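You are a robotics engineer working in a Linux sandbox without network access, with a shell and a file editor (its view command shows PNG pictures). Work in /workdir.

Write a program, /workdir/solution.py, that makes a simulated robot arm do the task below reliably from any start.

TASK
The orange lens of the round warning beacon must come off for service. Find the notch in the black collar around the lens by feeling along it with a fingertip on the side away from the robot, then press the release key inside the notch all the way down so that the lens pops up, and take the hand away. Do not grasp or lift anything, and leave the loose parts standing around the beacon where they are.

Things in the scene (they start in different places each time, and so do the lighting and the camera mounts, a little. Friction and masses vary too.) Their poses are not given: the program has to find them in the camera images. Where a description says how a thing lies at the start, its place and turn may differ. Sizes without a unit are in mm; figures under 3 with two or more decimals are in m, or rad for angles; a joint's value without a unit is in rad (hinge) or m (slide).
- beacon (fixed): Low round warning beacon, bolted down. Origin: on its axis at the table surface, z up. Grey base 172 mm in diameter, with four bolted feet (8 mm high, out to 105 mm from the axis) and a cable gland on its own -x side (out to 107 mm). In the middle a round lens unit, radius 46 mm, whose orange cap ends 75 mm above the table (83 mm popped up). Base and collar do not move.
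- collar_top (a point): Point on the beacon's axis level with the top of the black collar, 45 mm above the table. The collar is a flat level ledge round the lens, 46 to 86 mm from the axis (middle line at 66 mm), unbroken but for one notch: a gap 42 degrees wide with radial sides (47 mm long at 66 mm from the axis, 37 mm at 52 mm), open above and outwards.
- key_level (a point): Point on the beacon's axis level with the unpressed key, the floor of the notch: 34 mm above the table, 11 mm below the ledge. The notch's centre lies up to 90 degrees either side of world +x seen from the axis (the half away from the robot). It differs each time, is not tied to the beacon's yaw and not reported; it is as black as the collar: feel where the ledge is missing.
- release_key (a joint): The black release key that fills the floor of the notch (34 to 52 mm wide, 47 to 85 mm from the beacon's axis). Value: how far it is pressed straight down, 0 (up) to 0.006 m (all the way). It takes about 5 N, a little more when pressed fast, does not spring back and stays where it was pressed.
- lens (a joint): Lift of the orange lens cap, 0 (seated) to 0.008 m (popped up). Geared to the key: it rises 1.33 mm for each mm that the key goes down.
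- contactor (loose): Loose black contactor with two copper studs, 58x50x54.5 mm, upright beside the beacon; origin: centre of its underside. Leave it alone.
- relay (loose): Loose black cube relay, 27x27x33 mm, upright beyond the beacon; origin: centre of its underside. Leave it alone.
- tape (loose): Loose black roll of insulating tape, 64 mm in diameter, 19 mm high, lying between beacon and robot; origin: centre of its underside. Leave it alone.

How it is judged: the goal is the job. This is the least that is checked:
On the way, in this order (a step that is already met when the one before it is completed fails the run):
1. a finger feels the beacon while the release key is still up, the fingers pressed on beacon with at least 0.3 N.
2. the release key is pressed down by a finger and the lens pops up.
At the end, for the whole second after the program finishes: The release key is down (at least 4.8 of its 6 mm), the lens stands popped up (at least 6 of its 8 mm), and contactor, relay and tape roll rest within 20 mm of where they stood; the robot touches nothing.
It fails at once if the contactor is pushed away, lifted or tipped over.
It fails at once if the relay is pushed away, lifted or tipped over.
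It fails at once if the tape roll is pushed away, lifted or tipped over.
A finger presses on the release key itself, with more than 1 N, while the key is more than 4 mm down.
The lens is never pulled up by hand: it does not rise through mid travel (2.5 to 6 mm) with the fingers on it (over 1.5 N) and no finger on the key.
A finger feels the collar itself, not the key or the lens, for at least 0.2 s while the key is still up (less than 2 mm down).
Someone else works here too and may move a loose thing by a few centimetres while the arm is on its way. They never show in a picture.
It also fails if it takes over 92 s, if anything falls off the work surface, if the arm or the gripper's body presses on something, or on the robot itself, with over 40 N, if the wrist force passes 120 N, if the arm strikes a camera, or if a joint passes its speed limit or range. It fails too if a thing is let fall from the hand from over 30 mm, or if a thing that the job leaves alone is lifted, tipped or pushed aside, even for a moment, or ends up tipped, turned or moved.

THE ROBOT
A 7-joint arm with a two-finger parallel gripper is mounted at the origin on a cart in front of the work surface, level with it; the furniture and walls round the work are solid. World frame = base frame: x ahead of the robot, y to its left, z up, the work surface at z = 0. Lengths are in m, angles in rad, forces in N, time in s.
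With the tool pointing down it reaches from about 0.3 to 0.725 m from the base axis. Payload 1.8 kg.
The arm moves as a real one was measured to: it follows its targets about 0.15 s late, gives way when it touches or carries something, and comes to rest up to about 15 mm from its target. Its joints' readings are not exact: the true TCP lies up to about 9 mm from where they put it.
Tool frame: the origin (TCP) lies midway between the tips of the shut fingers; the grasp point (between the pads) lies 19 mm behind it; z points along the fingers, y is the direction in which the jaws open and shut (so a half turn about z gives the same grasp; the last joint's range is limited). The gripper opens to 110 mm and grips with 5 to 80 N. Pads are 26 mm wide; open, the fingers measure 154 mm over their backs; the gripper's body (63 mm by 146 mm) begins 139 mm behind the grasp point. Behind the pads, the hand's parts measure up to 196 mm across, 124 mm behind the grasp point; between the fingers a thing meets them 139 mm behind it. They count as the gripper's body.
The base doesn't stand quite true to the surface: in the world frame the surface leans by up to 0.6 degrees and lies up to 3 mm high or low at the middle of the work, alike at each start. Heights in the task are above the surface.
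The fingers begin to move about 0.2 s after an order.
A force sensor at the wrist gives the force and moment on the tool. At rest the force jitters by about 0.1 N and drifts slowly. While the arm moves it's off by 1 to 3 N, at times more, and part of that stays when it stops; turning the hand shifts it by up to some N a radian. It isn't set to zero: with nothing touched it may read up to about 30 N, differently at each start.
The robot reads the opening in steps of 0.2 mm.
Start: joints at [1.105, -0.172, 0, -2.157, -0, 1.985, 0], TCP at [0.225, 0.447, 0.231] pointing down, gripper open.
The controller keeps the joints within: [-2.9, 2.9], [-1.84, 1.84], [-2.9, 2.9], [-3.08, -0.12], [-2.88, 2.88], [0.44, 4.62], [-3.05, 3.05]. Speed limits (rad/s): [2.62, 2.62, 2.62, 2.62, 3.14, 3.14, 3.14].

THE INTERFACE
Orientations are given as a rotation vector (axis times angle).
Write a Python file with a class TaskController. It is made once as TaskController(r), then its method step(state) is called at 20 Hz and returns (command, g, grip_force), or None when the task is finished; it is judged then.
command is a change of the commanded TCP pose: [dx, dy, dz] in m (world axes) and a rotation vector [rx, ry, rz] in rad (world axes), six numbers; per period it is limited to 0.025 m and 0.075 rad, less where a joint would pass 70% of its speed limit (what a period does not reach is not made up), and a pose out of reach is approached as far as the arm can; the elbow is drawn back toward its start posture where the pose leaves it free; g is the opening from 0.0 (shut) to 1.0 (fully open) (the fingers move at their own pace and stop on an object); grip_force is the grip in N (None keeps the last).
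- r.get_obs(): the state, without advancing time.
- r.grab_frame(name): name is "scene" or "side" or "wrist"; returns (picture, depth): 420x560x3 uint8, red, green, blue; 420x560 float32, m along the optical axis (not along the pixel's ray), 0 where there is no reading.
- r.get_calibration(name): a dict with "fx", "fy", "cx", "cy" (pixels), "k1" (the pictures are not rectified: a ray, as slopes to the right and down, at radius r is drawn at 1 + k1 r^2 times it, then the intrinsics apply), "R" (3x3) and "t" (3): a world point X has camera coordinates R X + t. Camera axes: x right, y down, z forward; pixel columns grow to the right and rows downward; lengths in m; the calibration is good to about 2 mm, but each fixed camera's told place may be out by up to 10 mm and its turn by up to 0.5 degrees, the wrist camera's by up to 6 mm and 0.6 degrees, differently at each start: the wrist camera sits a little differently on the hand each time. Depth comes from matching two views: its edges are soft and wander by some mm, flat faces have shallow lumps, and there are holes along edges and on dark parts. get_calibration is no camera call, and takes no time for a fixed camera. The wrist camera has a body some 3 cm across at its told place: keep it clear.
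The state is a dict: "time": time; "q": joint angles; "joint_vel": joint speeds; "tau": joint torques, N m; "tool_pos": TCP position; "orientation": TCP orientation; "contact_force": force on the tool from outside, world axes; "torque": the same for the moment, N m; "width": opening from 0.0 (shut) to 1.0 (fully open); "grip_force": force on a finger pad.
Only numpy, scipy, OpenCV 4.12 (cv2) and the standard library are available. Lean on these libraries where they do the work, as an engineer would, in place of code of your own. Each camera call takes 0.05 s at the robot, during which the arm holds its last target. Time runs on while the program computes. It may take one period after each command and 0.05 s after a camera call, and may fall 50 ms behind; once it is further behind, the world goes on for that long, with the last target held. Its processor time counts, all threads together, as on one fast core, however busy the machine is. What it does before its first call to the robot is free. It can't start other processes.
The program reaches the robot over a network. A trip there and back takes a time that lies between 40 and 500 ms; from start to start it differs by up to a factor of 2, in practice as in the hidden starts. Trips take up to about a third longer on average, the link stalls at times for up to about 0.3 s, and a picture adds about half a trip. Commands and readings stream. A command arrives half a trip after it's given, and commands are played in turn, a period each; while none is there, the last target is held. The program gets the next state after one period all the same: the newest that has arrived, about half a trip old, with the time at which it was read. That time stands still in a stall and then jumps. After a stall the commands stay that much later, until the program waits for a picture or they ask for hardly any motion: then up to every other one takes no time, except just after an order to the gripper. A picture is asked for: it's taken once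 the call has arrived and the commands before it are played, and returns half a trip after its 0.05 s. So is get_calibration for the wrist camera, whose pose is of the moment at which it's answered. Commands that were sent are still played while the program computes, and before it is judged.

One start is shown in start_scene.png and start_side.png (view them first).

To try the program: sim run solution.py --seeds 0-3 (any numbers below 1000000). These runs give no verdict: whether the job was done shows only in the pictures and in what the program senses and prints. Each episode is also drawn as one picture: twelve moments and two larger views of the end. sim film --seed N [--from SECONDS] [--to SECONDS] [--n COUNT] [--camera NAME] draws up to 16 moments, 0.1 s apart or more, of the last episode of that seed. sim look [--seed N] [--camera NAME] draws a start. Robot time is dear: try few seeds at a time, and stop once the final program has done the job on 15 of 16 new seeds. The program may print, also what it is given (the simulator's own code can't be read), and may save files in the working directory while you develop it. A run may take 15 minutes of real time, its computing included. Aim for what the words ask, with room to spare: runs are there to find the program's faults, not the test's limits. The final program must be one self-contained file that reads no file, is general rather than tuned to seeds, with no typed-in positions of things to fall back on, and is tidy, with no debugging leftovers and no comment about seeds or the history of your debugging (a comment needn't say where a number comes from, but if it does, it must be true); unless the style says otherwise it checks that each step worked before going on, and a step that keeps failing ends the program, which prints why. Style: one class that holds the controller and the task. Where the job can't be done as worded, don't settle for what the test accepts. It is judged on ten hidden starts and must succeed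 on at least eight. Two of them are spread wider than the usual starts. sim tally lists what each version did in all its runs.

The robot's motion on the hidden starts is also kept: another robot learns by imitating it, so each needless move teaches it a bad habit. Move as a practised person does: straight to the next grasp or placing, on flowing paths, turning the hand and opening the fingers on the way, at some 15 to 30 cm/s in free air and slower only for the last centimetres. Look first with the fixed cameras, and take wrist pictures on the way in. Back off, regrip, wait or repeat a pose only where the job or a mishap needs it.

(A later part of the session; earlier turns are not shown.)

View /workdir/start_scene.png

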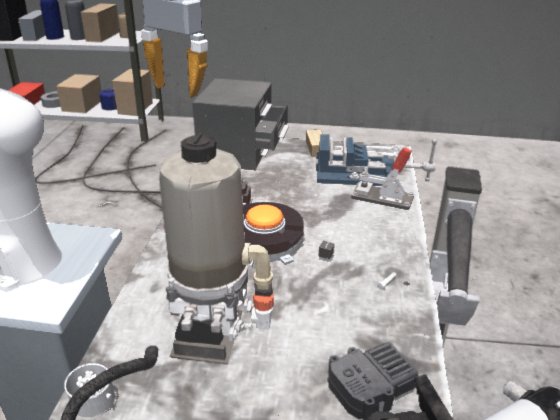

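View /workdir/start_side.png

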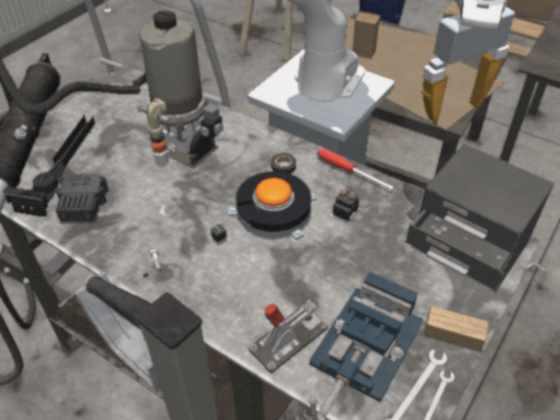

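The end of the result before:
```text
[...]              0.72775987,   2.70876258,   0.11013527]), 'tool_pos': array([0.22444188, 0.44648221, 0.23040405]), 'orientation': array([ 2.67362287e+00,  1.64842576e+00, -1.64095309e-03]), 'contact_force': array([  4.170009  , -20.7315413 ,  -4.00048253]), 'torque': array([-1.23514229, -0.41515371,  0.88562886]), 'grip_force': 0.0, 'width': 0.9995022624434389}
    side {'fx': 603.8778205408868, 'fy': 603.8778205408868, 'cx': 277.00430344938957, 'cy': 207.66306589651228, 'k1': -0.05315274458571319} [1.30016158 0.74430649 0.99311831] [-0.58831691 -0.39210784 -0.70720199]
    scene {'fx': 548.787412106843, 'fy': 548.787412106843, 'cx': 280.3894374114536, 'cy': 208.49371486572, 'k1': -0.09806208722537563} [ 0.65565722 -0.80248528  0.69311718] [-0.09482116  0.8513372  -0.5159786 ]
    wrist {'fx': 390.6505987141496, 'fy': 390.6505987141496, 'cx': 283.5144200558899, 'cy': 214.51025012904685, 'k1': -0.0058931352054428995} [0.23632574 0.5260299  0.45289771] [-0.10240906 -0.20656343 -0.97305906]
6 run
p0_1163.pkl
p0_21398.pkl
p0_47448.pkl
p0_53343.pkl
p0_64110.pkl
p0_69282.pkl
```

```bash
cd /workdir; cat > util.py <<'E'
import numpy as np, cv2, pickle, glob
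def cloud(dep,c):
    K=np.array([[c['fx'],0,c['cx']],[0,c['fy'],c['cy']],[0,0,1]])
    v,u=np.mgrid[:420,:560]
    n=cv2.undistortPoints(np.stack([u,v],-1).reshape(-1,1,2).astype(np.float32),K,np.array([c['k1'],0,0,0])).reshape(420,560,2)
    P=np.dstack([n*dep[...,None],dep])
    return (P-c['t'])@np.array(c['R'])
def topview(img,dep,c,x0=0.15,x1=1.0,y0=-0.45,y1=0.6,res=0.002,zmax=.15):
    P=cloud(dep,c); m=(dep>0)&(P[...,2]>-0.03)
    p=P[m]; col=img[m]; o=np.argsort(p[:,2]); p=p[o]; col=col[o]
    H=int((x1-x0)/res);W=int((y1-y0)/res)
    i=((x1-p[:,0])/res).astype(int); j=((y1-p[:,1])/res).astype(int)
    k=(i>=0)&(i<H-1)&(j>=0)&(j<W-1)
    A=np.zeros((H,W,3),np.uint8);B=A.copy()
    cm=cv2.applyColorMap(np.clip((p[:,2]+.01)/zmax*255,0,255).astype(np.uint8),cv2.COLORMAP_TURBO)[:,0]
    A[i[k],j[k]]=col[k][:,::-1];B[i[k],j[k]]=cm[k]
    return np.hstack([A,B])
E
python3 -c "
from util import *
fs=['21398','47448','69282','53343','64110','1163']
rows=[]
for f in fs:
    d=pickle.load(open('data/p0_%s.pkl'%f,'rb'))
    row=[]
    for n in ('side','scene'):
        img,dep,c=d[n]; P=cloud(dep,c)
        h=cv2.cvtColor(img,cv2.COLOR_RGB2HSV)
        m=(h[...,0]>5)&(h[...,0]<28)&(h[...,1]>150)&(h[...,2]>150)
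        N,l,s,ce=cv2.connectedComponentsWithStats(m.astype(np.uint8))
        for i in range(1,N):
            if s[i,4]>60:
                k=(l==i)&(dep>0); p=np.median(P[k],0) if k.any() else np.zeros(3)
                print(f,n,s[i],k.sum(),p.round(3),np.median(h[l==i],0))
                if abs(p[2]-.07)<.02 and s[i,4]>350: u,v=ce[i].astype(int)
        z=cv2.applyColorMap(np.clip((P[...,2]+.01)/.1*255,0,255).astype(np.uint8),cv2.COLORMAP_TURBO); z[dep==0]=0
        g=(255*(img/255.)**.6).astype(np.uint8)
        row+= [cv2.resize(a[v-40:v+60,u-70:u+70],None,fx=2.5,fy=2.5,interpolation=0) for a in (g[...,::-1],z)]
    rows.append(np.hstack(row))
cv2.imwrite('pics/a.png',np.vstack(rows))
cv2.imwrite('pics/b.png',np.vstack([topview(*d['side'],res=.003,zmax=.35),topview(*d['scene'],res=.003,zmax=.35)]).repeat(2,0).repeat(2,1))
"
```

View /workdir/pics/a.png

View /workdir/pics/b.png

```text
21398 side [234 207  38  30 890] 885 [0.583 0.181 0.068] [ 16.  190.5 247. ]
21398 scene [188  65  10  28 113] 97 [0.278 0.407 0.301] [ 17. 152. 157.]
21398 scene [154  71   8  17  68] 66 [0.168 0.47  0.274] [ 18. 152. 153.]
21398 scene [292 205  38  23 292] 286 [0.578 0.136 0.073] [ 13. 165. 248.]
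47448 side [158 142  12  10  68] 68 [ 0.538 -0.125  0.097] [  7.  164.  199.5]
47448 side [289 186  37  29 806] 801 [0.473 0.241 0.069] [ 16. 191. 247.]
47448 scene [124  40  17  35 163] 146 [0.147 0.471 0.326] [ 17. 171. 153.]
47448 scene [169  49  20  49 423] 368 [0.28  0.404 0.311] [ 17. 171. 170.]
47448 scene [228 190  37  23 556] 550 [0.468 0.225 0.064] [ 19. 159. 255.]
47448 scene [239 298  21  16 259] 247 [ 0.537 -0.145  0.089] [  7. 164. 211.]
69282 side [476  53  17  31 274] 252 [0.167 0.491 0.309] [ 19. 172. 180.]
69282 side [420  72  17  47 386] 355 [0.297 0.428 0.295] [ 19. 173. 199.]
69282 side [150 144  13   9  80] 80 [ 0.55  -0.119  0.077] [  7. 160. 201.]
69282 side [290 211  38  30 907] 901 [0.548 0.308 0.057] [ 18. 185. 247.]
69282 scene [186  45  19  43 272] 251 [0.27  0.412 0.306] [ 18. 169. 155.]
69282 scene [274 174  34  21 322] 321 [0.525 0.274 0.064] [ 13. 178. 246.]
69282 scene [255 289  20  15 161] 161 [ 0.529 -0.14   0.089] [  6. 168. 178.]
53343 side [226 172  36  28 807] 806 [0.532 0.133 0.069] [ 15. 192. 246.]
53343 scene [258 223  41  26 379] 364 [0.531 0.1   0.055] [ 14. 171. 252.]
53343 scene [250 303  20  15 120] 120 [ 0.531 -0.147  0.088] [  7.  165.  183.5]
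64110 side [295 201  36  29 818] 813 [0.501 0.259 0.068] [ 14. 189. 240.]
64110 scene [177  46  10  37 232] 217 [0.266 0.405 0.313] [ 17. 166. 158.]
64110 scene [246 179  36  23 312] 302 [0.485 0.231 0.065] [ 14. 168. 251.]
64110 scene [244 294  19  14 114] 113 [ 0.525 -0.149  0.094] [  6. 158. 174.]
1163 side [247 188  37  28 810] 806 [0.529 0.199 0.067] [ 17. 191. 247.]
1163 scene [168  64  17  36 246] 243 [0.277 0.401 0.308] [ 17. 172. 167.]
1163 scene [251 209  38  25 290] 286 [0.526 0.167 0.059] [ 13. 171. 248.]
1163 scene [243 311  20  14 127] 126 [ 0.532 -0.151  0.089] [  6. 175. 171.]
```

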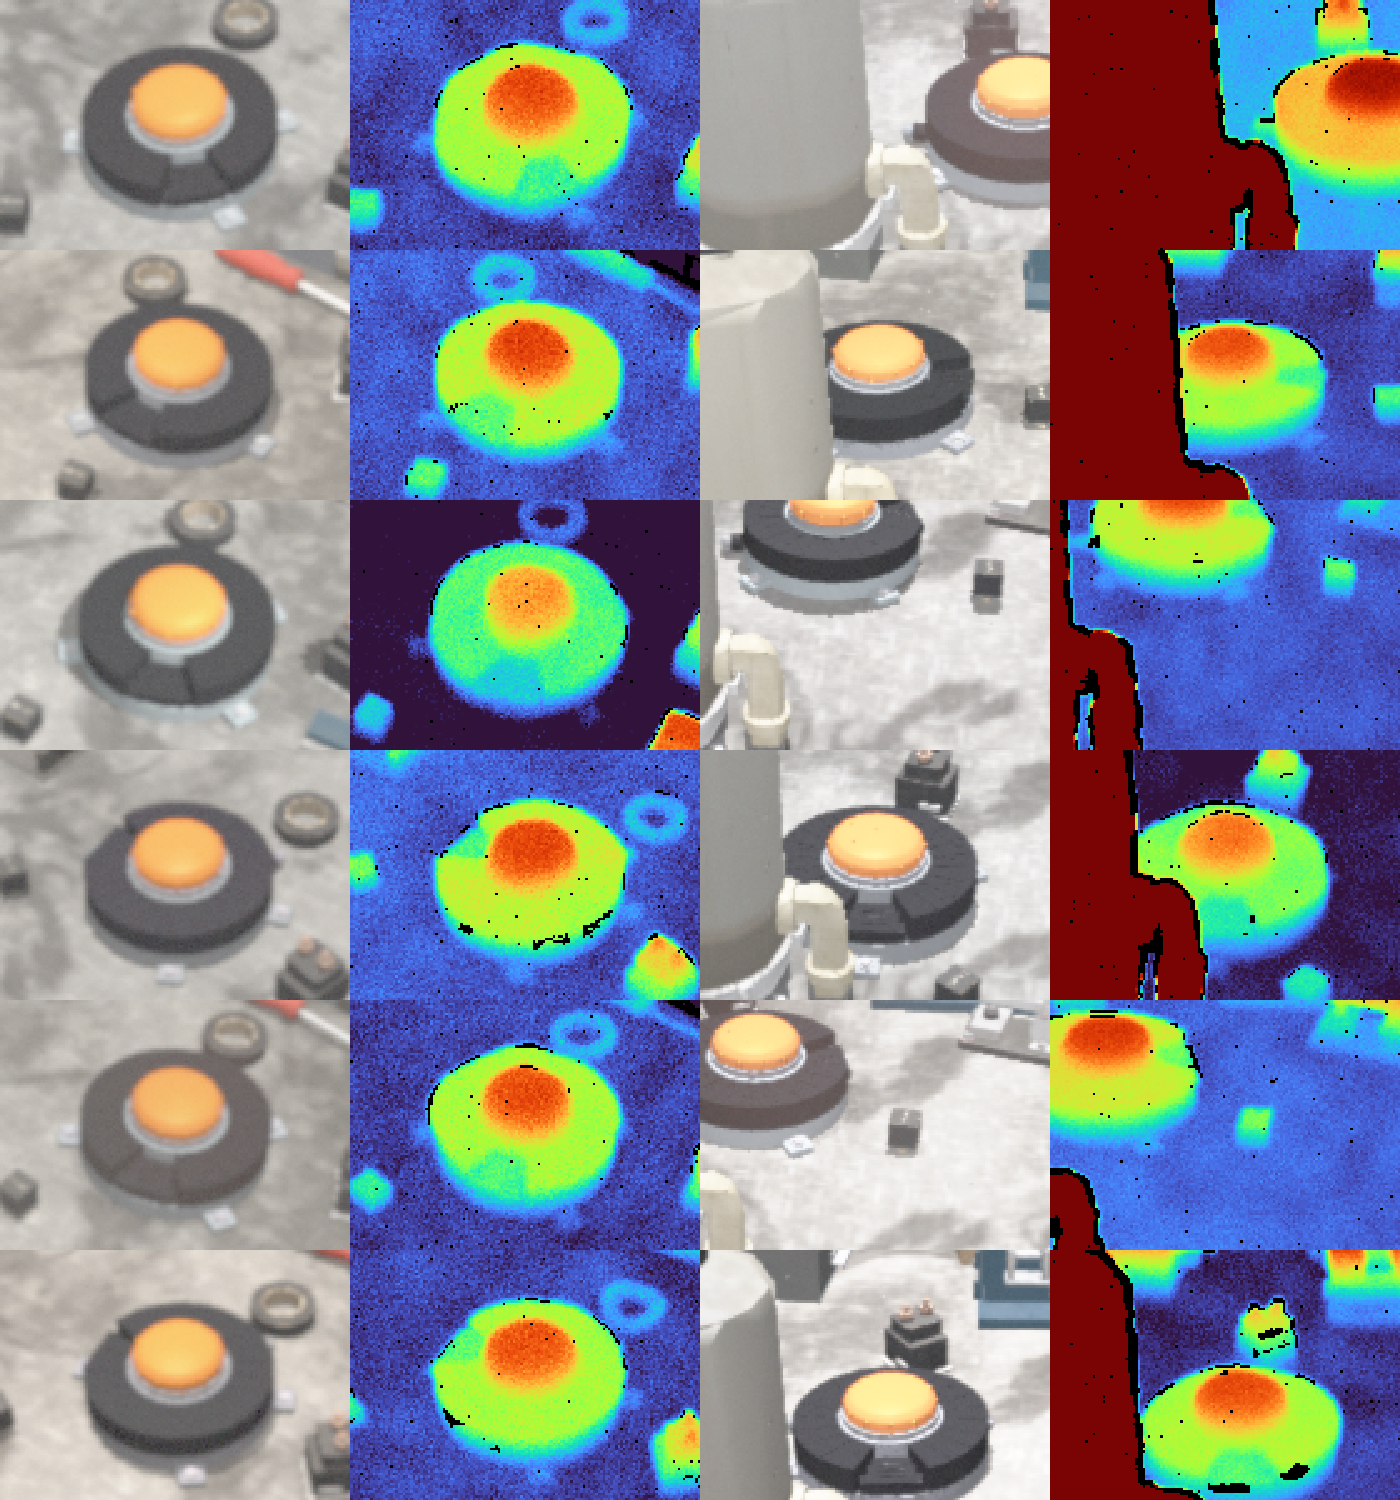

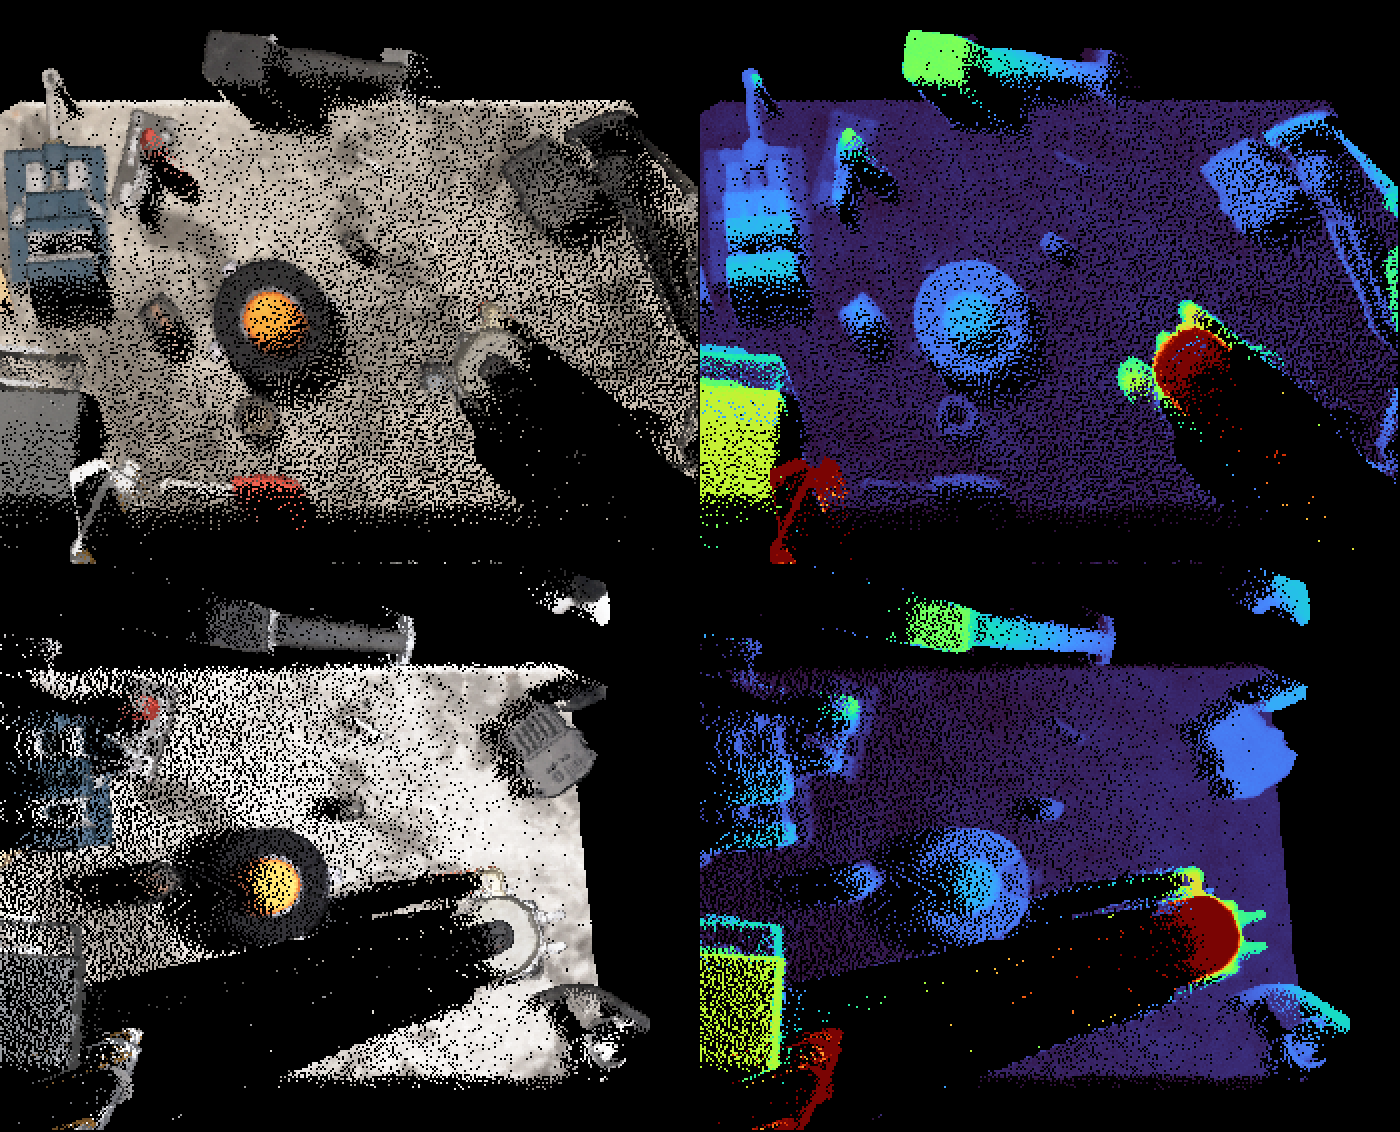

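```bash
cd /workdir; cat > probe1.py <<'E'
import numpy as np, pickle, cv2
from scipy.spatial.transform import Rotation as Rot
def cloud(dep,c):
    K=np.array([[c['fx'],0,c['cx']],[0,c['fy'],c['cy']],[0,0,1]])
    v,u=np.mgrid[:420,:560]
    n=cv2.undistortPoints(np.stack([u,v],-1).reshape(-1,1,2).astype(np.float32),K,np.array([c['k1'],0,0,0])).reshape(420,560,2)
    P=np.dstack([n*dep[...,None],dep])
    return (P-c['t'])@np.array(c['R'])
class TaskController:
    def __init__(s, r):
        s.r=r; s.g=s.run(); s.log=[]; s.fr=[]; s.ph=''
    def step(s, st):
        s.st=st
        o=next(s.g,None)
        s.log.append((s.ph,st,s.cmd.copy()))
        if o is None: pickle.dump((s.log,s.fr),open('data/p1.pkl','wb'))
        return o
    def go(s,p,dyaw=0):
        d=p-s.cmd; s.cmd=p.copy(); return (np.r_[d,0,0,dyaw],0.0,40)
    def pic(s,n):
        a=s.r.grab_frame(n); o=s.r.get_obs(); s.fr.append((n,*a,s.r.get_calibration(n),o))
    def line(s,p,T,dyaw=0):
        a=s.cmd.copy(); N=int(T*20); l=0
        for i in range(1,N+1):
            u=i/N; u=u*u*(3-2*u); yield s.go(a+(p-a)*u,dyaw*(u-l)); l=u
    def run(s):
        s.cmd=s.st['tool_pos'].copy()
        s.pic('side'); s.pic('wrist')
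        _,img,dep,c,_=s.fr[0]; P=cloud(dep,c); h=cv2.cvtColor(img,cv2.COLOR_RGB2HSV)
        m=(h[...,0]>10)&(h[...,0]<28)&(h[...,1]>150)&(h[...,2]>200)&(P[...,2]<.1)&(dep>0)
        C=np.median(P[m],0)[:2]-[.004,.003]; print(C)
        a0=np.radians(-5); pt=lambda a,z: np.r_[C+.068*np.array([np.cos(a),np.sin(a)]),z]
        s.ph='go'; yield from s.line(pt(a0,.14),2.5,np.radians(20-63.3)); yield from s.line(s.cmd,.8); s.pic('wrist'); s.pic('side'); s.pic('scene')
        s.ph='go2'; yield from s.line(pt(a0,.08),.8); yield from s.line(s.cmd,.8); s.pic('wrist')
        s.ph='corr'
        off=np.zeros(3)
        for i in range(25):
            off+=.12*(pt(a0,.08)-s.st['tool_pos']); yield s.go(pt(a0,.08)+off)
        s.ph='down'; f0=s.st['contact_force'][2]
        while s.st['contact_force'][2]-f0<6 and s.cmd[2]>0.015: yield s.go(s.cmd-[0,0,.001])
        s.ph='hold'; yield from s.line(s.cmd,.7); s.pic('wrist'); s.pic('scene')
        s.ph='slide'; a=a0
        for i in range(62):
            a1=a+.001/.068; f=s.st['contact_force'][2]-f0
            yield s.go(s.cmd+pt(a1,0)-pt(a,0)+[0,0,np.clip((f-4)*.00015,-.001,.001)]); a=a1
        s.ph='press'
        while s.st['contact_force'][2]-f0<14 and s.cmd[2]>-0.02: yield s.go(s.cmd-[0,0,.0006])
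        yield from s.line(s.cmd,.5); s.pic('wrist'); s.pic('side')
        s.ph='up'; yield from s.line(s.cmd+[0,0,.12],1); yield from s.line(s.cmd,.5);s.pic('wrist'); s.pic('side')
E
sim run probe1.py --seeds 0; python3 -c "
from util import *
np.set_printoptions(precision=1,suppress=True,linewidth=200)
log,fr=pickle.load(open('data/p1.pkl','rb'))
f0=log[0][1]['contact_force']
for i,(ph,st,c) in enumerate(log):
    if i%2==0: print(ph,'%.2f'%st['time'],c*1e3,st['tool_pos']*1e3,(st['tool_pos']-c)*1e3,st['contact_force']-f0,'%.2f'%st['width'])
ims=[f[1][...,::-1] for f in fr]
print([f[0] for f in fr])
cv2.imwrite('pics/a.png',np.vstack([np.hstack(ims[i:i+3]) for i in (2,5,8)]))
"
```

View /workdir/pics/a.png

```text
seed 0: ran (21.92 s)
  peaks (forces smoothed over 0.04 s; joint_speed as a share of its limit): {'wrist_N': 17.11, 'joint_speed': 0.19}
  printed:
    [0.57859228 0.17785104]
seed 0 drawn, picture: /workdir/pics/film_7_0.png
1 run
go 0.00 [224.9 446.2 230.3] [224.4 446.5 230.4] [-0.5  0.3  0.1] [0. 0. 0.] 1.00
go 0.79 [228.8 443.6 229.5] [224.4 446.5 230.4] [-4.4  2.8  0.9] [ 0.   0.1 -0.1] 1.00
go 0.88 [236.3 438.8 227.9] [224.4 446.5 230.4] [-11.8   7.7   2.5] [-0.1  0.  -0. ] 1.00
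go 0.99 [246.9 431.8 225.6] [224.4 446.5 230.4] [-22.5  14.6   4.8] [-0.  0.  0.] 1.00
go 1.10 [260.5 423.  222.7] [225.5 445.8 230.3] [-35.   22.8   7.6] [-0.8  0.5 -0. ] 0.92
go 1.18 [276.7 412.5 219.2] [229.  443.3 229.5] [-47.7  30.8  10.3] [-0.4  0.   0.1] 0.65
go 1.29 [295.2 400.5 215.2] [237.6 436.7 227.6] [-57.6  36.3  12.3] [-1.7  0.1 -0.1] 0.25
go 1.38 [315.6 387.2 210.9] [247.9 428.6 225.3] [-67.7  41.4  14.5] [0.1 2.  0.3] 0.04
go 1.50 [337.6 372.8 206.2] [264.2 415.4 222.1] [-73.4  42.6  15.9] [ 0.1  1.5 -0.1] 0.00
go 1.60 [360.9 357.7 201.2] [281.3 403.1 218.9] [-79.6  45.4  17.7] [-0.2  1.5  0.6] 0.00
go 1.68 [385.2 341.9 196. ] [297.4 392.2 215.7] [-87.8  50.3  19.7] [-0.5  0.1 -0.4] 0.00
go 1.79 [410.1 325.6 190.6] [320.  377.1 210.8] [-90.1  51.5  20.1] [-1.6  0.8 -0.7] 0.00
go 1.89 [435.4 309.2 185.2] [342.3 362.2 205.4] [-93.1  53.   20.2] [2.  0.3 0.6] 0.00
go 1.99 [460.6 292.8 179.8] [365.  346.  199.2] [-95.6  53.2  19.4] [0.6 0.7 0.1] 0.00
go 2.09 [485.6 276.5 174.4] [388.8 329.2 193.6] [-96.8  52.6  19.1] [ 0.5  0.1 -0.2] 0.00
go 2.19 [509.9 260.7 169.2] [413.8 312.1 188.7] [-96.1  51.4  19.5] [-0.7  0.1 -0.5] 0.00
go 2.30 [533.2 245.6 164.2] [441.6 293.  183.5] [-91.6  47.4  19.3] [0.6 1.4 1.3] 0.00
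go 2.39 [555.2 231.2 159.5] [465.1 276.4 178.9] [-90.1  45.1  19.3] [ 0.1 -1.4 -0.9] 0.00
go 2.49 [575.6 218.  155.2] [489.9 258.9 173.6] [-85.7  40.9  18.5] [-0.8 -0.2 -0.7] 0.00
go 2.60 [594.1 205.9 151.2] [515.1 241.9 168. ] [-79.   36.   16.8] [ 0.3 -1.9 -0.2] 0.00
go 2.69 [610.2 195.4 147.7] [535.5 228.7 163.5] [-74.7  33.3  15.8] [ 0.4 -0.5 -0.4] 0.00
go 2.78 [623.8 186.6 144.8] [555.5 216.5 159.2] [-68.4  29.9  14.4] [ 3.1 -0.5 -2.2] 0.00
go 2.89 [634.5 179.6 142.5] [577.9 203.5 154.3] [-56.6  23.9  11.8] [ 1.2 -2.5  0.8] 0.00
go 2.99 [642.  174.8 140.9] [597.1 192.8 150.1] [-44.9  18.    9.2] [ 1.1 -2.8  0.3] 0.00
go 3.09 [645.8 172.2 140.1] [614.4 183.4 146.4] [-31.4  11.1   6.3] [1.8 1.2 0.5] 0.00
go 3.19 [646.3 171.9 140. ] [629.1 175.3 143.2] [-17.2   3.4   3.2] [ 1.5 -1.9  0.4] 0.00
go 3.29 [646.3 171.9 140. ] [639.5 169.4 140.8] [-6.9 -2.6  0.8] [ 1.9 -1.3 -0.5] 0.00
go 3.39 [646.3 171.9 140. ] [646.1 166.2 139.2] [-0.3 -5.8 -0.8] [ 1.3 -1.4  0.2] 0.00
go 3.49 [646.3 171.9 140. ] [649.1 165.7 138.5] [ 2.8 -6.2 -1.5] [ 1.6 -0.6 -0.4] 0.00
go 3.58 [646.3 171.9 140. ] [649.5 167.3 138.5] [ 3.2 -4.6 -1.5] [ 1.3 -0.9 -0.2] 0.00
go 3.69 [646.3 171.9 140. ] [649.1 169.4 138.9] [ 2.7 -2.5 -1.1] [ 1.1 -0.8  0. ] 0.00
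go 3.80 [646.3 171.9 140. ] [648.9 170.6 138.9] [ 2.6 -1.4 -1.1] [ 1.2 -0.7  0.1] 0.00
go 3.89 [646.3 171.9 140. ] [648.9 171.  138.7] [ 2.5 -0.9 -1.3] [ 1.2 -0.7 -0.4] 0.00
go2 3.99 [646.3 171.9 139.3] [648.8 171.6 138.5] [ 2.5 -0.3 -0.9] [ 1.1 -0.3  0. ] 0.00
go2 5.11 [646.3 171.9 134.5] [648.7 174.4 138.2] [2.4 2.5 3.7] [ 1.  -0.9  0.1] 0.00
go2 5.21 [646.3 171.9 126.1] [648.7 174.4 138.2] [ 2.4  2.5 12.1] [ 1.1 -0.7 -0.3] 0.00
go2 5.32 [646.3 171.9 115.6] [648.6 174.6 138.1] [ 2.3  2.7 22.5] [ 1.1 -0.9 -0.4] 0.00
go2 5.41 [646.3 171.9 104.4] [648.3 175.  137.3] [ 2.   3.1 32.9] [ 0.8 -0.2  0.1] 0.00
go2 5.51 [646.3 171.9  93.9] [646.7 175.  133. ] [ 0.3  3.  39.1] [ 0.8 -1.4  1.6] 0.00
go2 5.62 [646.3 171.9  85.5] [642.3 173.8 122.7] [-4.   1.8 37.1] [ 0.4 -0.   0.8] 0.00
go2 5.70 [646.3 171.9  80.7] [639.9 172.9 112.5] [-6.4  1.  31.8] [ 0.9 -1.1  0.8] 0.00
go2 5.81 [646.3 171.9  80. ] [639.4 172.5  99. ] [-6.9  0.6 19. ] [ 1.8 -1.   0.1] 0.00
go2 5.91 [646.3 171.9  80. ] [639.7 172.5  88.3] [-6.6  0.5  8.3] [ 1.5 -1.2 -0.4] 0.00
go2 6.01 [646.3 171.9  80. ] [640.2 172.6  81.2] [-6.1  0.6  1.2] [ 1.2 -0.1 -0.4] 0.00
go2 6.12 [646.3 171.9  80. ] [640.8 172.7  78.5] [-5.6  0.8 -1.5] [ 1.1 -0.4 -0.9] 0.00
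go2 6.20 [646.3 171.9  80. ] [641.4 172.9  78.5] [-4.9  1.  -1.5] [ 1.2 -0.6 -0.2] 0.00
go2 6.31 [646.3 171.9  80. ] [641.7 172.9  78.4] [-4.6  0.9 -1.6] [ 0.9 -0.7 -0.2] 0.00
go2 6.40 [646.3 171.9  80. ] [641.8 172.9  78.3] [-4.6  1.  -1.7] [ 1.1 -0.7 -0.2] 0.00
go2 6.52 [646.3 171.9  80. ] [641.8 172.9  78.2] [-4.5  1.  -1.8] [ 1.  -0.8 -0.2] 0.00
corr 6.60 [646.9 171.8  80.2] [641.8 172.9  78.1] [-5.1  1.1 -2.2] [ 1.1 -0.7 -0.1] 0.00
corr 7.14 [647.9 171.6  80.8] [641.9 173.   77.7] [-6.1  1.4 -3.1] [ 1.2 -0.6  0.1] 0.00
corr 7.24 [649.  171.3  81.3] [641.9 173.   77.7] [-7.1  1.7 -3.6] [ 1.2 -0.5 -0.1] 0.00
corr 7.34 [650.1 171.   81.9] [642.  173.   77.7] [-8.1  2.  -4.2] [ 1.3 -0.7 -0.1] 0.00
corr 7.44 [651.1 170.8  82.4] [642.3 172.7  77.9] [-8.7  1.9 -4.5] [ 0.7 -0.2 -0.4] 0.00
corr 7.53 [651.9 170.7  82.8] [643.2 172.4  78.6] [-8.6  1.7 -4.2] [ 1.2 -0.3 -0.3] 0.00
corr 7.64 [652.3 170.6  82.9] [644.6 172.1  79.7] [-7.7  1.4 -3.2] [ 1.1 -0.7 -0.2] 0.00
corr 7.74 [652.5 170.6  82.8] [645.8 171.9  80.7] [-6.7  1.2 -2.1] [ 1.  -0.4 -0. ] 0.00
corr 7.85 [652.5 170.7  82.5] [646.9 171.8  81.5] [-5.6  1.1 -1. ] [ 1.3 -0.6 -0. ] 0.00
corr 7.94 [652.2 170.7  82. ] [647.5 171.8  82. ] [-4.8  1.1 -0. ] [ 1.1 -0.4  0.2] 0.00
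corr 8.05 [651.9 170.7  81.5] [647.7 171.8  82.2] [-4.2  1.1  0.7] [ 1.2 -0.4 -0.2] 0.00
corr 8.14 [651.6 170.8  81. ] [647.7 171.9  82.1] [-3.9  1.1  1.1] [ 1.1 -0.7  0.1] 0.00
corr 8.24 [651.3 170.8  80.5] [647.6 172.   82.1] [-3.7  1.2  1.6] [ 1.1 -0.6  0.1] 0.00
down 8.34 [651.3 170.8  78.5] [647.5 172.1  82. ] [-3.7  1.3  3.5] [ 0.9 -0.6  0.3] 0.00
down 8.43 [651.3 170.8  76.5] [647.5 172.2  82. ] [-3.8  1.4  5.5] [ 0.9 -0.8  0. ] 0.00
down 8.53 [651.3 170.8  74.5] [647.4 172.2  81.9] [-3.8  1.5  7.4] [ 1.  -0.5  0. ] 0.00
down 8.64 [651.3 170.8  72.5] [647.2 172.2  81.3] [-4.1  1.4  8.8] [ 0.9 -1.3  0. ] 0.00
down 8.74 [651.3 170.8  70.5] [646.6 172.   79.7] [-4.7  1.3  9.2] [ 1.6 -0.7  0.4] 0.00
down 8.84 [651.3 170.8  68.5] [645.7 171.7  77.3] [-5.6  0.9  8.8] [ 0.8 -0.6 -0.3] 0.00
down 8.93 [651.3 170.8  66.5] [645.2 171.5  75.2] [-6.1  0.7  8.7] [ 0.2 -0.7 -0. ] 0.00
down 9.03 [651.3 170.8  64.5] [645.2 171.5  73.2] [-6.1  0.7  8.7] [ 1.  -1.1  0.8] 0.00
down 9.14 [651.3 170.8  62.5] [645.3 171.5  71.1] [-5.9  0.7  8.6] [ 1.3 -0.6  0.4] 0.00
down 9.24 [651.3 170.8  60.5] [645.4 171.5  69.2] [-5.9  0.7  8.7] [ 1.1 -0.6 -0.3] 0.00
down 9.34 [651.3 170.8  58.5] [645.4 171.5  67.2] [-5.9  0.7  8.7] [ 1.4 -0.5 -0.1] 0.00
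down 9.45 [651.3 170.8  56.5] [645.4 171.4  65. ] [-5.9  0.7  8.5] [ 1.1 -0.6  0.2] 0.00
down 9.54 [651.3 170.8  54.5] [645.4 171.4  63.2] [-5.9  0.7  8.7] [ 1.4 -0.7 -0.6] 0.00
down 9.64 [651.3 170.8  52.5] [645.4 171.4  61.2] [-5.9  0.6  8.7] [ 1.9 -1.3  0.2] 0.00
down 9.74 [651.3 170.8  50.5] [645.4 171.4  59.6] [-5.9  0.6  9.1] [ 0.9 -0.8 -0. ] 0.00
down 9.84 [651.3 170.8  48.5] [645.5 171.4  58.1] [-5.8  0.7  9.6] [ 1.2 -0.7  0.4] 0.00
down 9.94 [651.3 170.8  46.5] [645.4 171.4  56.3] [-5.9  0.6  9.8] [ 1.  -0.3 -0.2] 0.00
down 10.04 [651.3 170.8  44.5] [645.4 171.4  54.2] [-5.9  0.6  9.7] [ 0.9 -0.3 -0.1] 0.00
down 10.14 [651.3 170.8  42.5] [645.3 171.3  52.1] [-5.9  0.6  9.6] [ 1.2 -0.1 -0.4] 0.00
down 10.23 [651.3 170.8  40.5] [645.4 171.3  50.2] [-5.9  0.5  9.7] [ 0.5 -0.3  0. ] 0.00
down 10.33 [651.3 170.8  38.5] [645.4 171.3  48.2] [-5.9  0.5  9.7] [ 1.4 -0.8 -0.3] 0.00
down 10.44 [651.3 170.8  36.5] [645.4 171.3  46.1] [-5.9  0.5  9.6] [ 0.9 -0.   0.1] 0.00
down 10.53 [651.3 170.8  34.5] [645.5 171.3  45. ] [-5.8  0.5 10.5] [-0.3 -1.   4.7] 0.00
down 10.64 [651.3 170.8  32.5] [645.5 171.3  44.9] [-5.8  0.5 12.4] [-0.3 -1.4  4.8] 0.00
hold 10.74 [651.3 170.8  31.5] [645.4 171.3  44.8] [-5.9  0.5 13.3] [ 0.1 -1.1  5.8] 0.00
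hold 10.84 [651.3 170.8  31.5] [645.4 171.3  44.7] [-5.9  0.5 13.2] [-0.2 -1.1  7.5] 0.00
hold 10.94 [651.3 170.8  31.5] [645.4 171.3  44.5] [-5.9  0.5 13. ] [-0.4 -1.2  9.3] 0.00
hold 11.04 [651.3 170.8  31.5] [645.4 171.3  44.4] [-5.9  0.5 12.9] [-0.9 -1.1 11. ] 0.00
hold 11.14 [651.3 170.8  31.5] [645.4 171.3  44.4] [-5.9  0.5 12.9] [-1.2 -1.3 11.1] 0.00
hold 11.25 [651.3 170.8  31.5] [645.4 171.3  44.4] [-5.9  0.5 12.9] [-0.9 -1.2 11. ] 0.00
hold 11.33 [651.3 170.8  31.5] [645.4 171.3  44.3] [-5.9  0.5 12.8] [-1.  -1.2 11.1] 0.00
slide 11.43 [651.4 171.8  32.5] [645.4 171.3  44.3] [-6.  -0.5 11.8] [-0.9 -0.9 11.3] 0.00
slide 12.26 [651.5 173.8  34.5] [645.4 171.3  44.3] [-6.1 -2.5  9.8] [-0.8 -1.2 11.4] 0.00
slide 12.36 [651.5 175.8  36.5] [645.4 171.3  44.3] [-6.2 -4.5  7.8] [-0.9 -1.3 11.1] 0.00
slide 12.46 [651.5 177.8  38.5] [645.4 171.4  44.3] [-6.2 -6.4  5.8] [-1.1 -1.7 11.4] 0.00
slide 12.55 [651.5 179.8  40.5] [645.4 171.5  44.4] [-6.1 -8.3  3.9] [-0.9 -2.5 11.5] 0.00
slide 12.65 [651.4 181.8  42.5] [645.5 171.7  44.5] [ -5.9 -10.1   2. ] [-1.3 -3.4 10.5] 0.00
slide 12.77 [651.2 183.7  44.2] [645.6 171.9  44.6] [ -5.6 -11.9   0.4] [-1.9 -4.6  9.2] 0.00
slide 12.86 [650.9 185.7  45.6] [645.7 172.   44.7] [ -5.2 -13.7  -0.8] [-2.2 -5.4  7.8] 0.00
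slide 12.97 [650.6 187.7  46.4] [645.8 172.5  44.9] [ -4.8 -15.2  -1.4] [-0.8 -5.8  5.8] 0.00
slide 13.06 [650.3 189.7  45.8] [645.8 175.6  45.6] [ -4.4 -14.1  -0.2] [ 1.5 -1.4  0.5] 0.00
slide 13.16 [649.9 191.6  44.7] [644.4 182.1  45.9] [-5.5 -9.5  1.2] [ 1.4 -0.3  0.3] 0.00
slide 13.26 [649.4 193.6  43.6] [643.7 186.3  46.3] [-5.7 -7.3  2.7] [ 0.9  0.  -0.1] 0.00
slide 13.37 [648.9 195.5  42.4] [643.8 187.6  46.7] [-5.1 -7.9  4.3] [ 1.1 -0.6  0. ] 0.00
slide 13.45 [648.3 197.4  41.3] [643.6 188.2  46.6] [-4.7 -9.2  5.3] [ 0.8 -0.5  0.5] 0.00
slide 13.55 [647.7 199.3  40.2] [642.9 189.9  46.1] [-4.8 -9.5  5.8] [ 1.  -0.4  0.1] 0.00
slide 13.66 [647.  201.2  39.3] [641.8 192.2  45. ] [-5.2 -9.   5.6] [ 1.4 -2.   1.7] 0.00
slide 13.76 [646.2 203.   38.8] [641.6 193.4  44.9] [-4.6 -9.7  6.1] [ 1.4 -2.1  1.8] 0.00
slide 13.87 [645.4 204.9  38.1] [641.1 195.1  44.4] [-4.4 -9.8  6.4] [ 0.8 -1.1  0.6] 0.00
slide 13.95 [644.6 206.7  37. ] [640.  197.7  42.7] [-4.6 -9.   5.6] [ 0.1 -0.8  0.4] 0.00
slide 14.06 [643.7 208.5  36. ] [638.9 200.7  40.3] [-4.7 -7.7  4.3] [1.1 0.2 0. ] 0.00
slide 14.16 [642.7 210.2  34.9] [638.4 202.7  39.2] [-4.3 -7.6  4.3] [ 1.1 -0.2 -0.1] 0.00
slide 14.26 [641.7 212.   33.7] [638.  204.2  38.9] [-3.7 -7.8  5.2] [ 1.1 -1.  -0.4] 0.00
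slide 14.36 [640.6 213.6  32.6] [637.5 205.9  38.5] [-3.2 -7.8  5.9] [ 1.  -1.  -0.1] 0.00
slide 14.46 [639.5 215.3  31.5] [636.8 207.8  37.6] [-2.7 -7.5  6.1] [ 1.2 -0.9 -0.1] 0.00
slide 14.56 [638.4 216.9  30.4] [636.1 209.8  36.3] [-2.3 -7.1  5.9] [ 1.3 -0.9  0. ] 0.00
slide 14.65 [637.1 218.5  29.3] [635.5 211.5  35.1] [-1.7 -7.   5.8] [ 0.9 -1.   0. ] 0.00
slide 14.76 [635.9 220.1  28.5] [634.8 213.4  33.9] [-1.1 -6.6  5.4] [ 1.2 -1.9  1.7] 0.00
slide 14.86 [634.6 221.6  28. ] [634.7 214.2  33.8] [ 0.1 -7.4  5.9] [ 1.2 -2.4  1.8] 0.00
slide 14.96 [633.3 223.1  27.7] [634.6 214.8  33.6] [ 1.3 -8.3  5.9] [ 1.4 -3.   3.5] 0.00
slide 15.06 [631.9 224.5  27.9] [634.5 215.   33.4] [ 2.6 -9.5  5.5] [ 1.6 -3.6  4.5] 0.00
slide 15.16 [630.4 225.9  28.2] [634.4 215.4  33.2] [  3.9 -10.5   5. ] [ 1.6 -3.9  4.6] 0.00
press 15.26 [629.7 226.6  27.8] [634.1 216.7  32.8] [ 4.3 -9.9  5. ] [ 2.  -4.3  4.8] 0.00
press 15.36 [629.7 226.6  26.6] [633.6 218.4  32.4] [ 3.9 -8.2  5.8] [ 2.5 -4.5  4.5] 0.00
press 15.45 [629.7 226.6  25.4] [633.  220.1  32.1] [ 3.3 -6.6  6.7] [ 2.7 -3.7  5. ] 0.00
press 15.55 [629.7 226.6  24.2] [632.4 221.7  31.7] [ 2.7 -5.   7.6] [ 2.3 -4.5  4.6] 0.00
press 15.67 [629.7 226.6  23. ] [632.3 222.1  31.2] [ 2.6 -4.5  8.2] [ 3.  -3.9  5.1] 0.00
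press 15.75 [629.7 226.6  21.8] [632.2 222.1  30.8] [ 2.5 -4.5  9. ] [ 3.1 -4.   5.3] 0.00
press 15.86 [629.7 226.6  20.6] [632.2 222.1  30.1] [ 2.5 -4.5  9.6] [ 2.8 -3.7  5.4] 0.00
press 15.96 [629.7 226.6  19.4] [632.2 222.1  29.5] [ 2.5 -4.5 10.2] [ 2.8 -3.4  5.6] 0.00
press 16.06 [629.7 226.6  18.2] [632.2 222.1  28.9] [ 2.5 -4.5 10.8] [ 3.3 -3.6  5.9] 0.00
press 16.17 [629.7 226.6  17. ] [632.1 222.1  28.2] [ 2.4 -4.5 11.3] [ 3.  -3.5  6.1] 0.00
press 16.26 [629.7 226.6  15.8] [632.1 222.1  27.7] [ 2.4 -4.6 11.9] [ 3.2 -3.3  6. ] 0.00
press 16.36 [629.7 226.6  14.6] [632.1 222.1  27.1] [ 2.4 -4.6 12.5] [ 3.3 -3.4  6.7] 0.00
press 16.40 [629.7 226.6  13.4] [632.1 222.1  26.9] [ 2.4 -4.5 13.6] [ 2.3 -3.6  8. ] 0.00
press 16.56 [629.7 226.6  12.2] [632.1 222.1  26.8] [ 2.4 -4.6 14.6] [ 2.5 -3.5  8.8] 0.00
press 16.66 [629.7 226.6  11. ] [632.1 222.1  26.7] [ 2.4 -4.6 15.8] [ 2.5 -3.5  9.6] 0.00
press 16.76 [629.7 226.6   9.8] [632.1 222.1  26.6] [ 2.4 -4.6 16.9] [ 2.3 -3.2 10.5] 0.00
press 16.86 [629.7 226.6   8.6] [632.1 222.1  26.5] [ 2.4 -4.6 17.9] [ 2.3 -3.6 11.5] 0.00
press 16.96 [629.7 226.6   7.4] [632.1 222.1  26.4] [ 2.4 -4.6 19. ] [ 2.  -3.6 12.3] 0.00
press 17.06 [629.7 226.6   6.2] [632.1 222.1  26.3] [ 2.4 -4.6 20.1] [ 2.  -3.6 13.6] 0.00
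press 17.16 [629.7 226.6   6.2] [632.1 222.1  26.1] [ 2.4 -4.6 20. ] [ 1.7 -3.6 14.5] 0.00
press 17.26 [629.7 226.6   6.2] [632.1 222.1  26. ] [ 2.4 -4.6 19.9] [ 1.7 -3.7 15.5] 0.00
press 17.35 [629.7 226.6   6.2] [632.1 222.1  25.9] [ 2.4 -4.6 19.8] [ 1.6 -3.9 16. ] 0.00
press 17.46 [629.7 226.6   6.2] [632.1 222.1  25.9] [ 2.4 -4.6 19.7] [ 1.4 -3.8 16.8] 0.00
press 17.56 [629.7 226.6   6.2] [632.1 222.1  25.9] [ 2.4 -4.6 19.7] [ 1.3 -4.1 16.8] 0.00
up 18.38 [629.7 226.6   9.5] [632.1 222.1  25.9] [ 2.4 -4.5 16.3] [ 1.6 -3.6 16.8] 0.00
up 18.48 [629.7 226.6  18.6] [632.1 222.1  25.9] [ 2.4 -4.5  7.2] [ 1.3 -4.  16.7] 0.00
up 18.58 [629.7 226.6  32.1] [632.1 222.1  25.9] [ 2.4 -4.5 -6.2] [ 1.4 -4.1 16.9] 0.00
up 18.68 [629.7 226.6  48.4] [632.1 222.1  25.9] [  2.4  -4.5 -22.5] [ 1.1 -4.  16.9] 0.00
up 18.78 [629.7 226.6  66.2] [632.5 222.2  26.6] [  2.8  -4.4 -39.5] [ 0.1 -4.4 11.1] 0.00
up 18.88 [629.7 226.6  83.9] [633.  222.5  27.9] [  3.3  -4.1 -56. ] [ 1.  -2.1  1.4] 0.00
up 18.98 [629.7 226.6 100.2] [634.8 225.4  32.2] [  5.1  -1.3 -68. ] [ 1.1 -1.1 -2.4] 0.00
up 19.08 [629.7 226.6 113.7] [638.2 229.1  45.5] [  8.5   2.5 -68.2] [ 0.1 -0.4 -3.1] 0.00
up 19.18 [629.7 226.6 122.8] [640.1 230.4  66.2] [ 10.4   3.8 -56.6] [ 0.  -0.9  1.1] 0.00
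up 19.27 [629.7 226.6 126.2] [640.  230.4  86.5] [ 10.3   3.8 -39.7] [-0.4 -0.6  0.3] 0.00
up 19.38 [629.7 226.6 126.2] [638.3 229.8 106.2] [  8.6   3.2 -19.9] [ 0.9 -1.2  0.3] 0.00
up 19.48 [629.7 226.6 126.2] [636.9 229.3 117.5] [ 7.2  2.7 -8.7] [ 0.3 -1.   0.5] 0.00
up 19.58 [629.7 226.6 126.2] [635.9 229.  124. ] [ 6.2  2.3 -2.1] [ 1.5 -0.6  0.8] 0.00
up 19.68 [629.7 226.6 126.2] [635.2 228.7 124.7] [ 5.5  2.1 -1.5] [ 1.  -0.4 -0.7] 0.00
up 19.78 [629.7 226.6 126.2] [634.6 228.5 124.5] [ 4.8  1.9 -1.7] [ 1.4 -0.6 -0.1] 0.00
['side', 'wrist', 'wrist', 'side', 'scene', 'wrist', 'wrist', 'scene', 'wrist', 'side', 'wrist', 'side']
```

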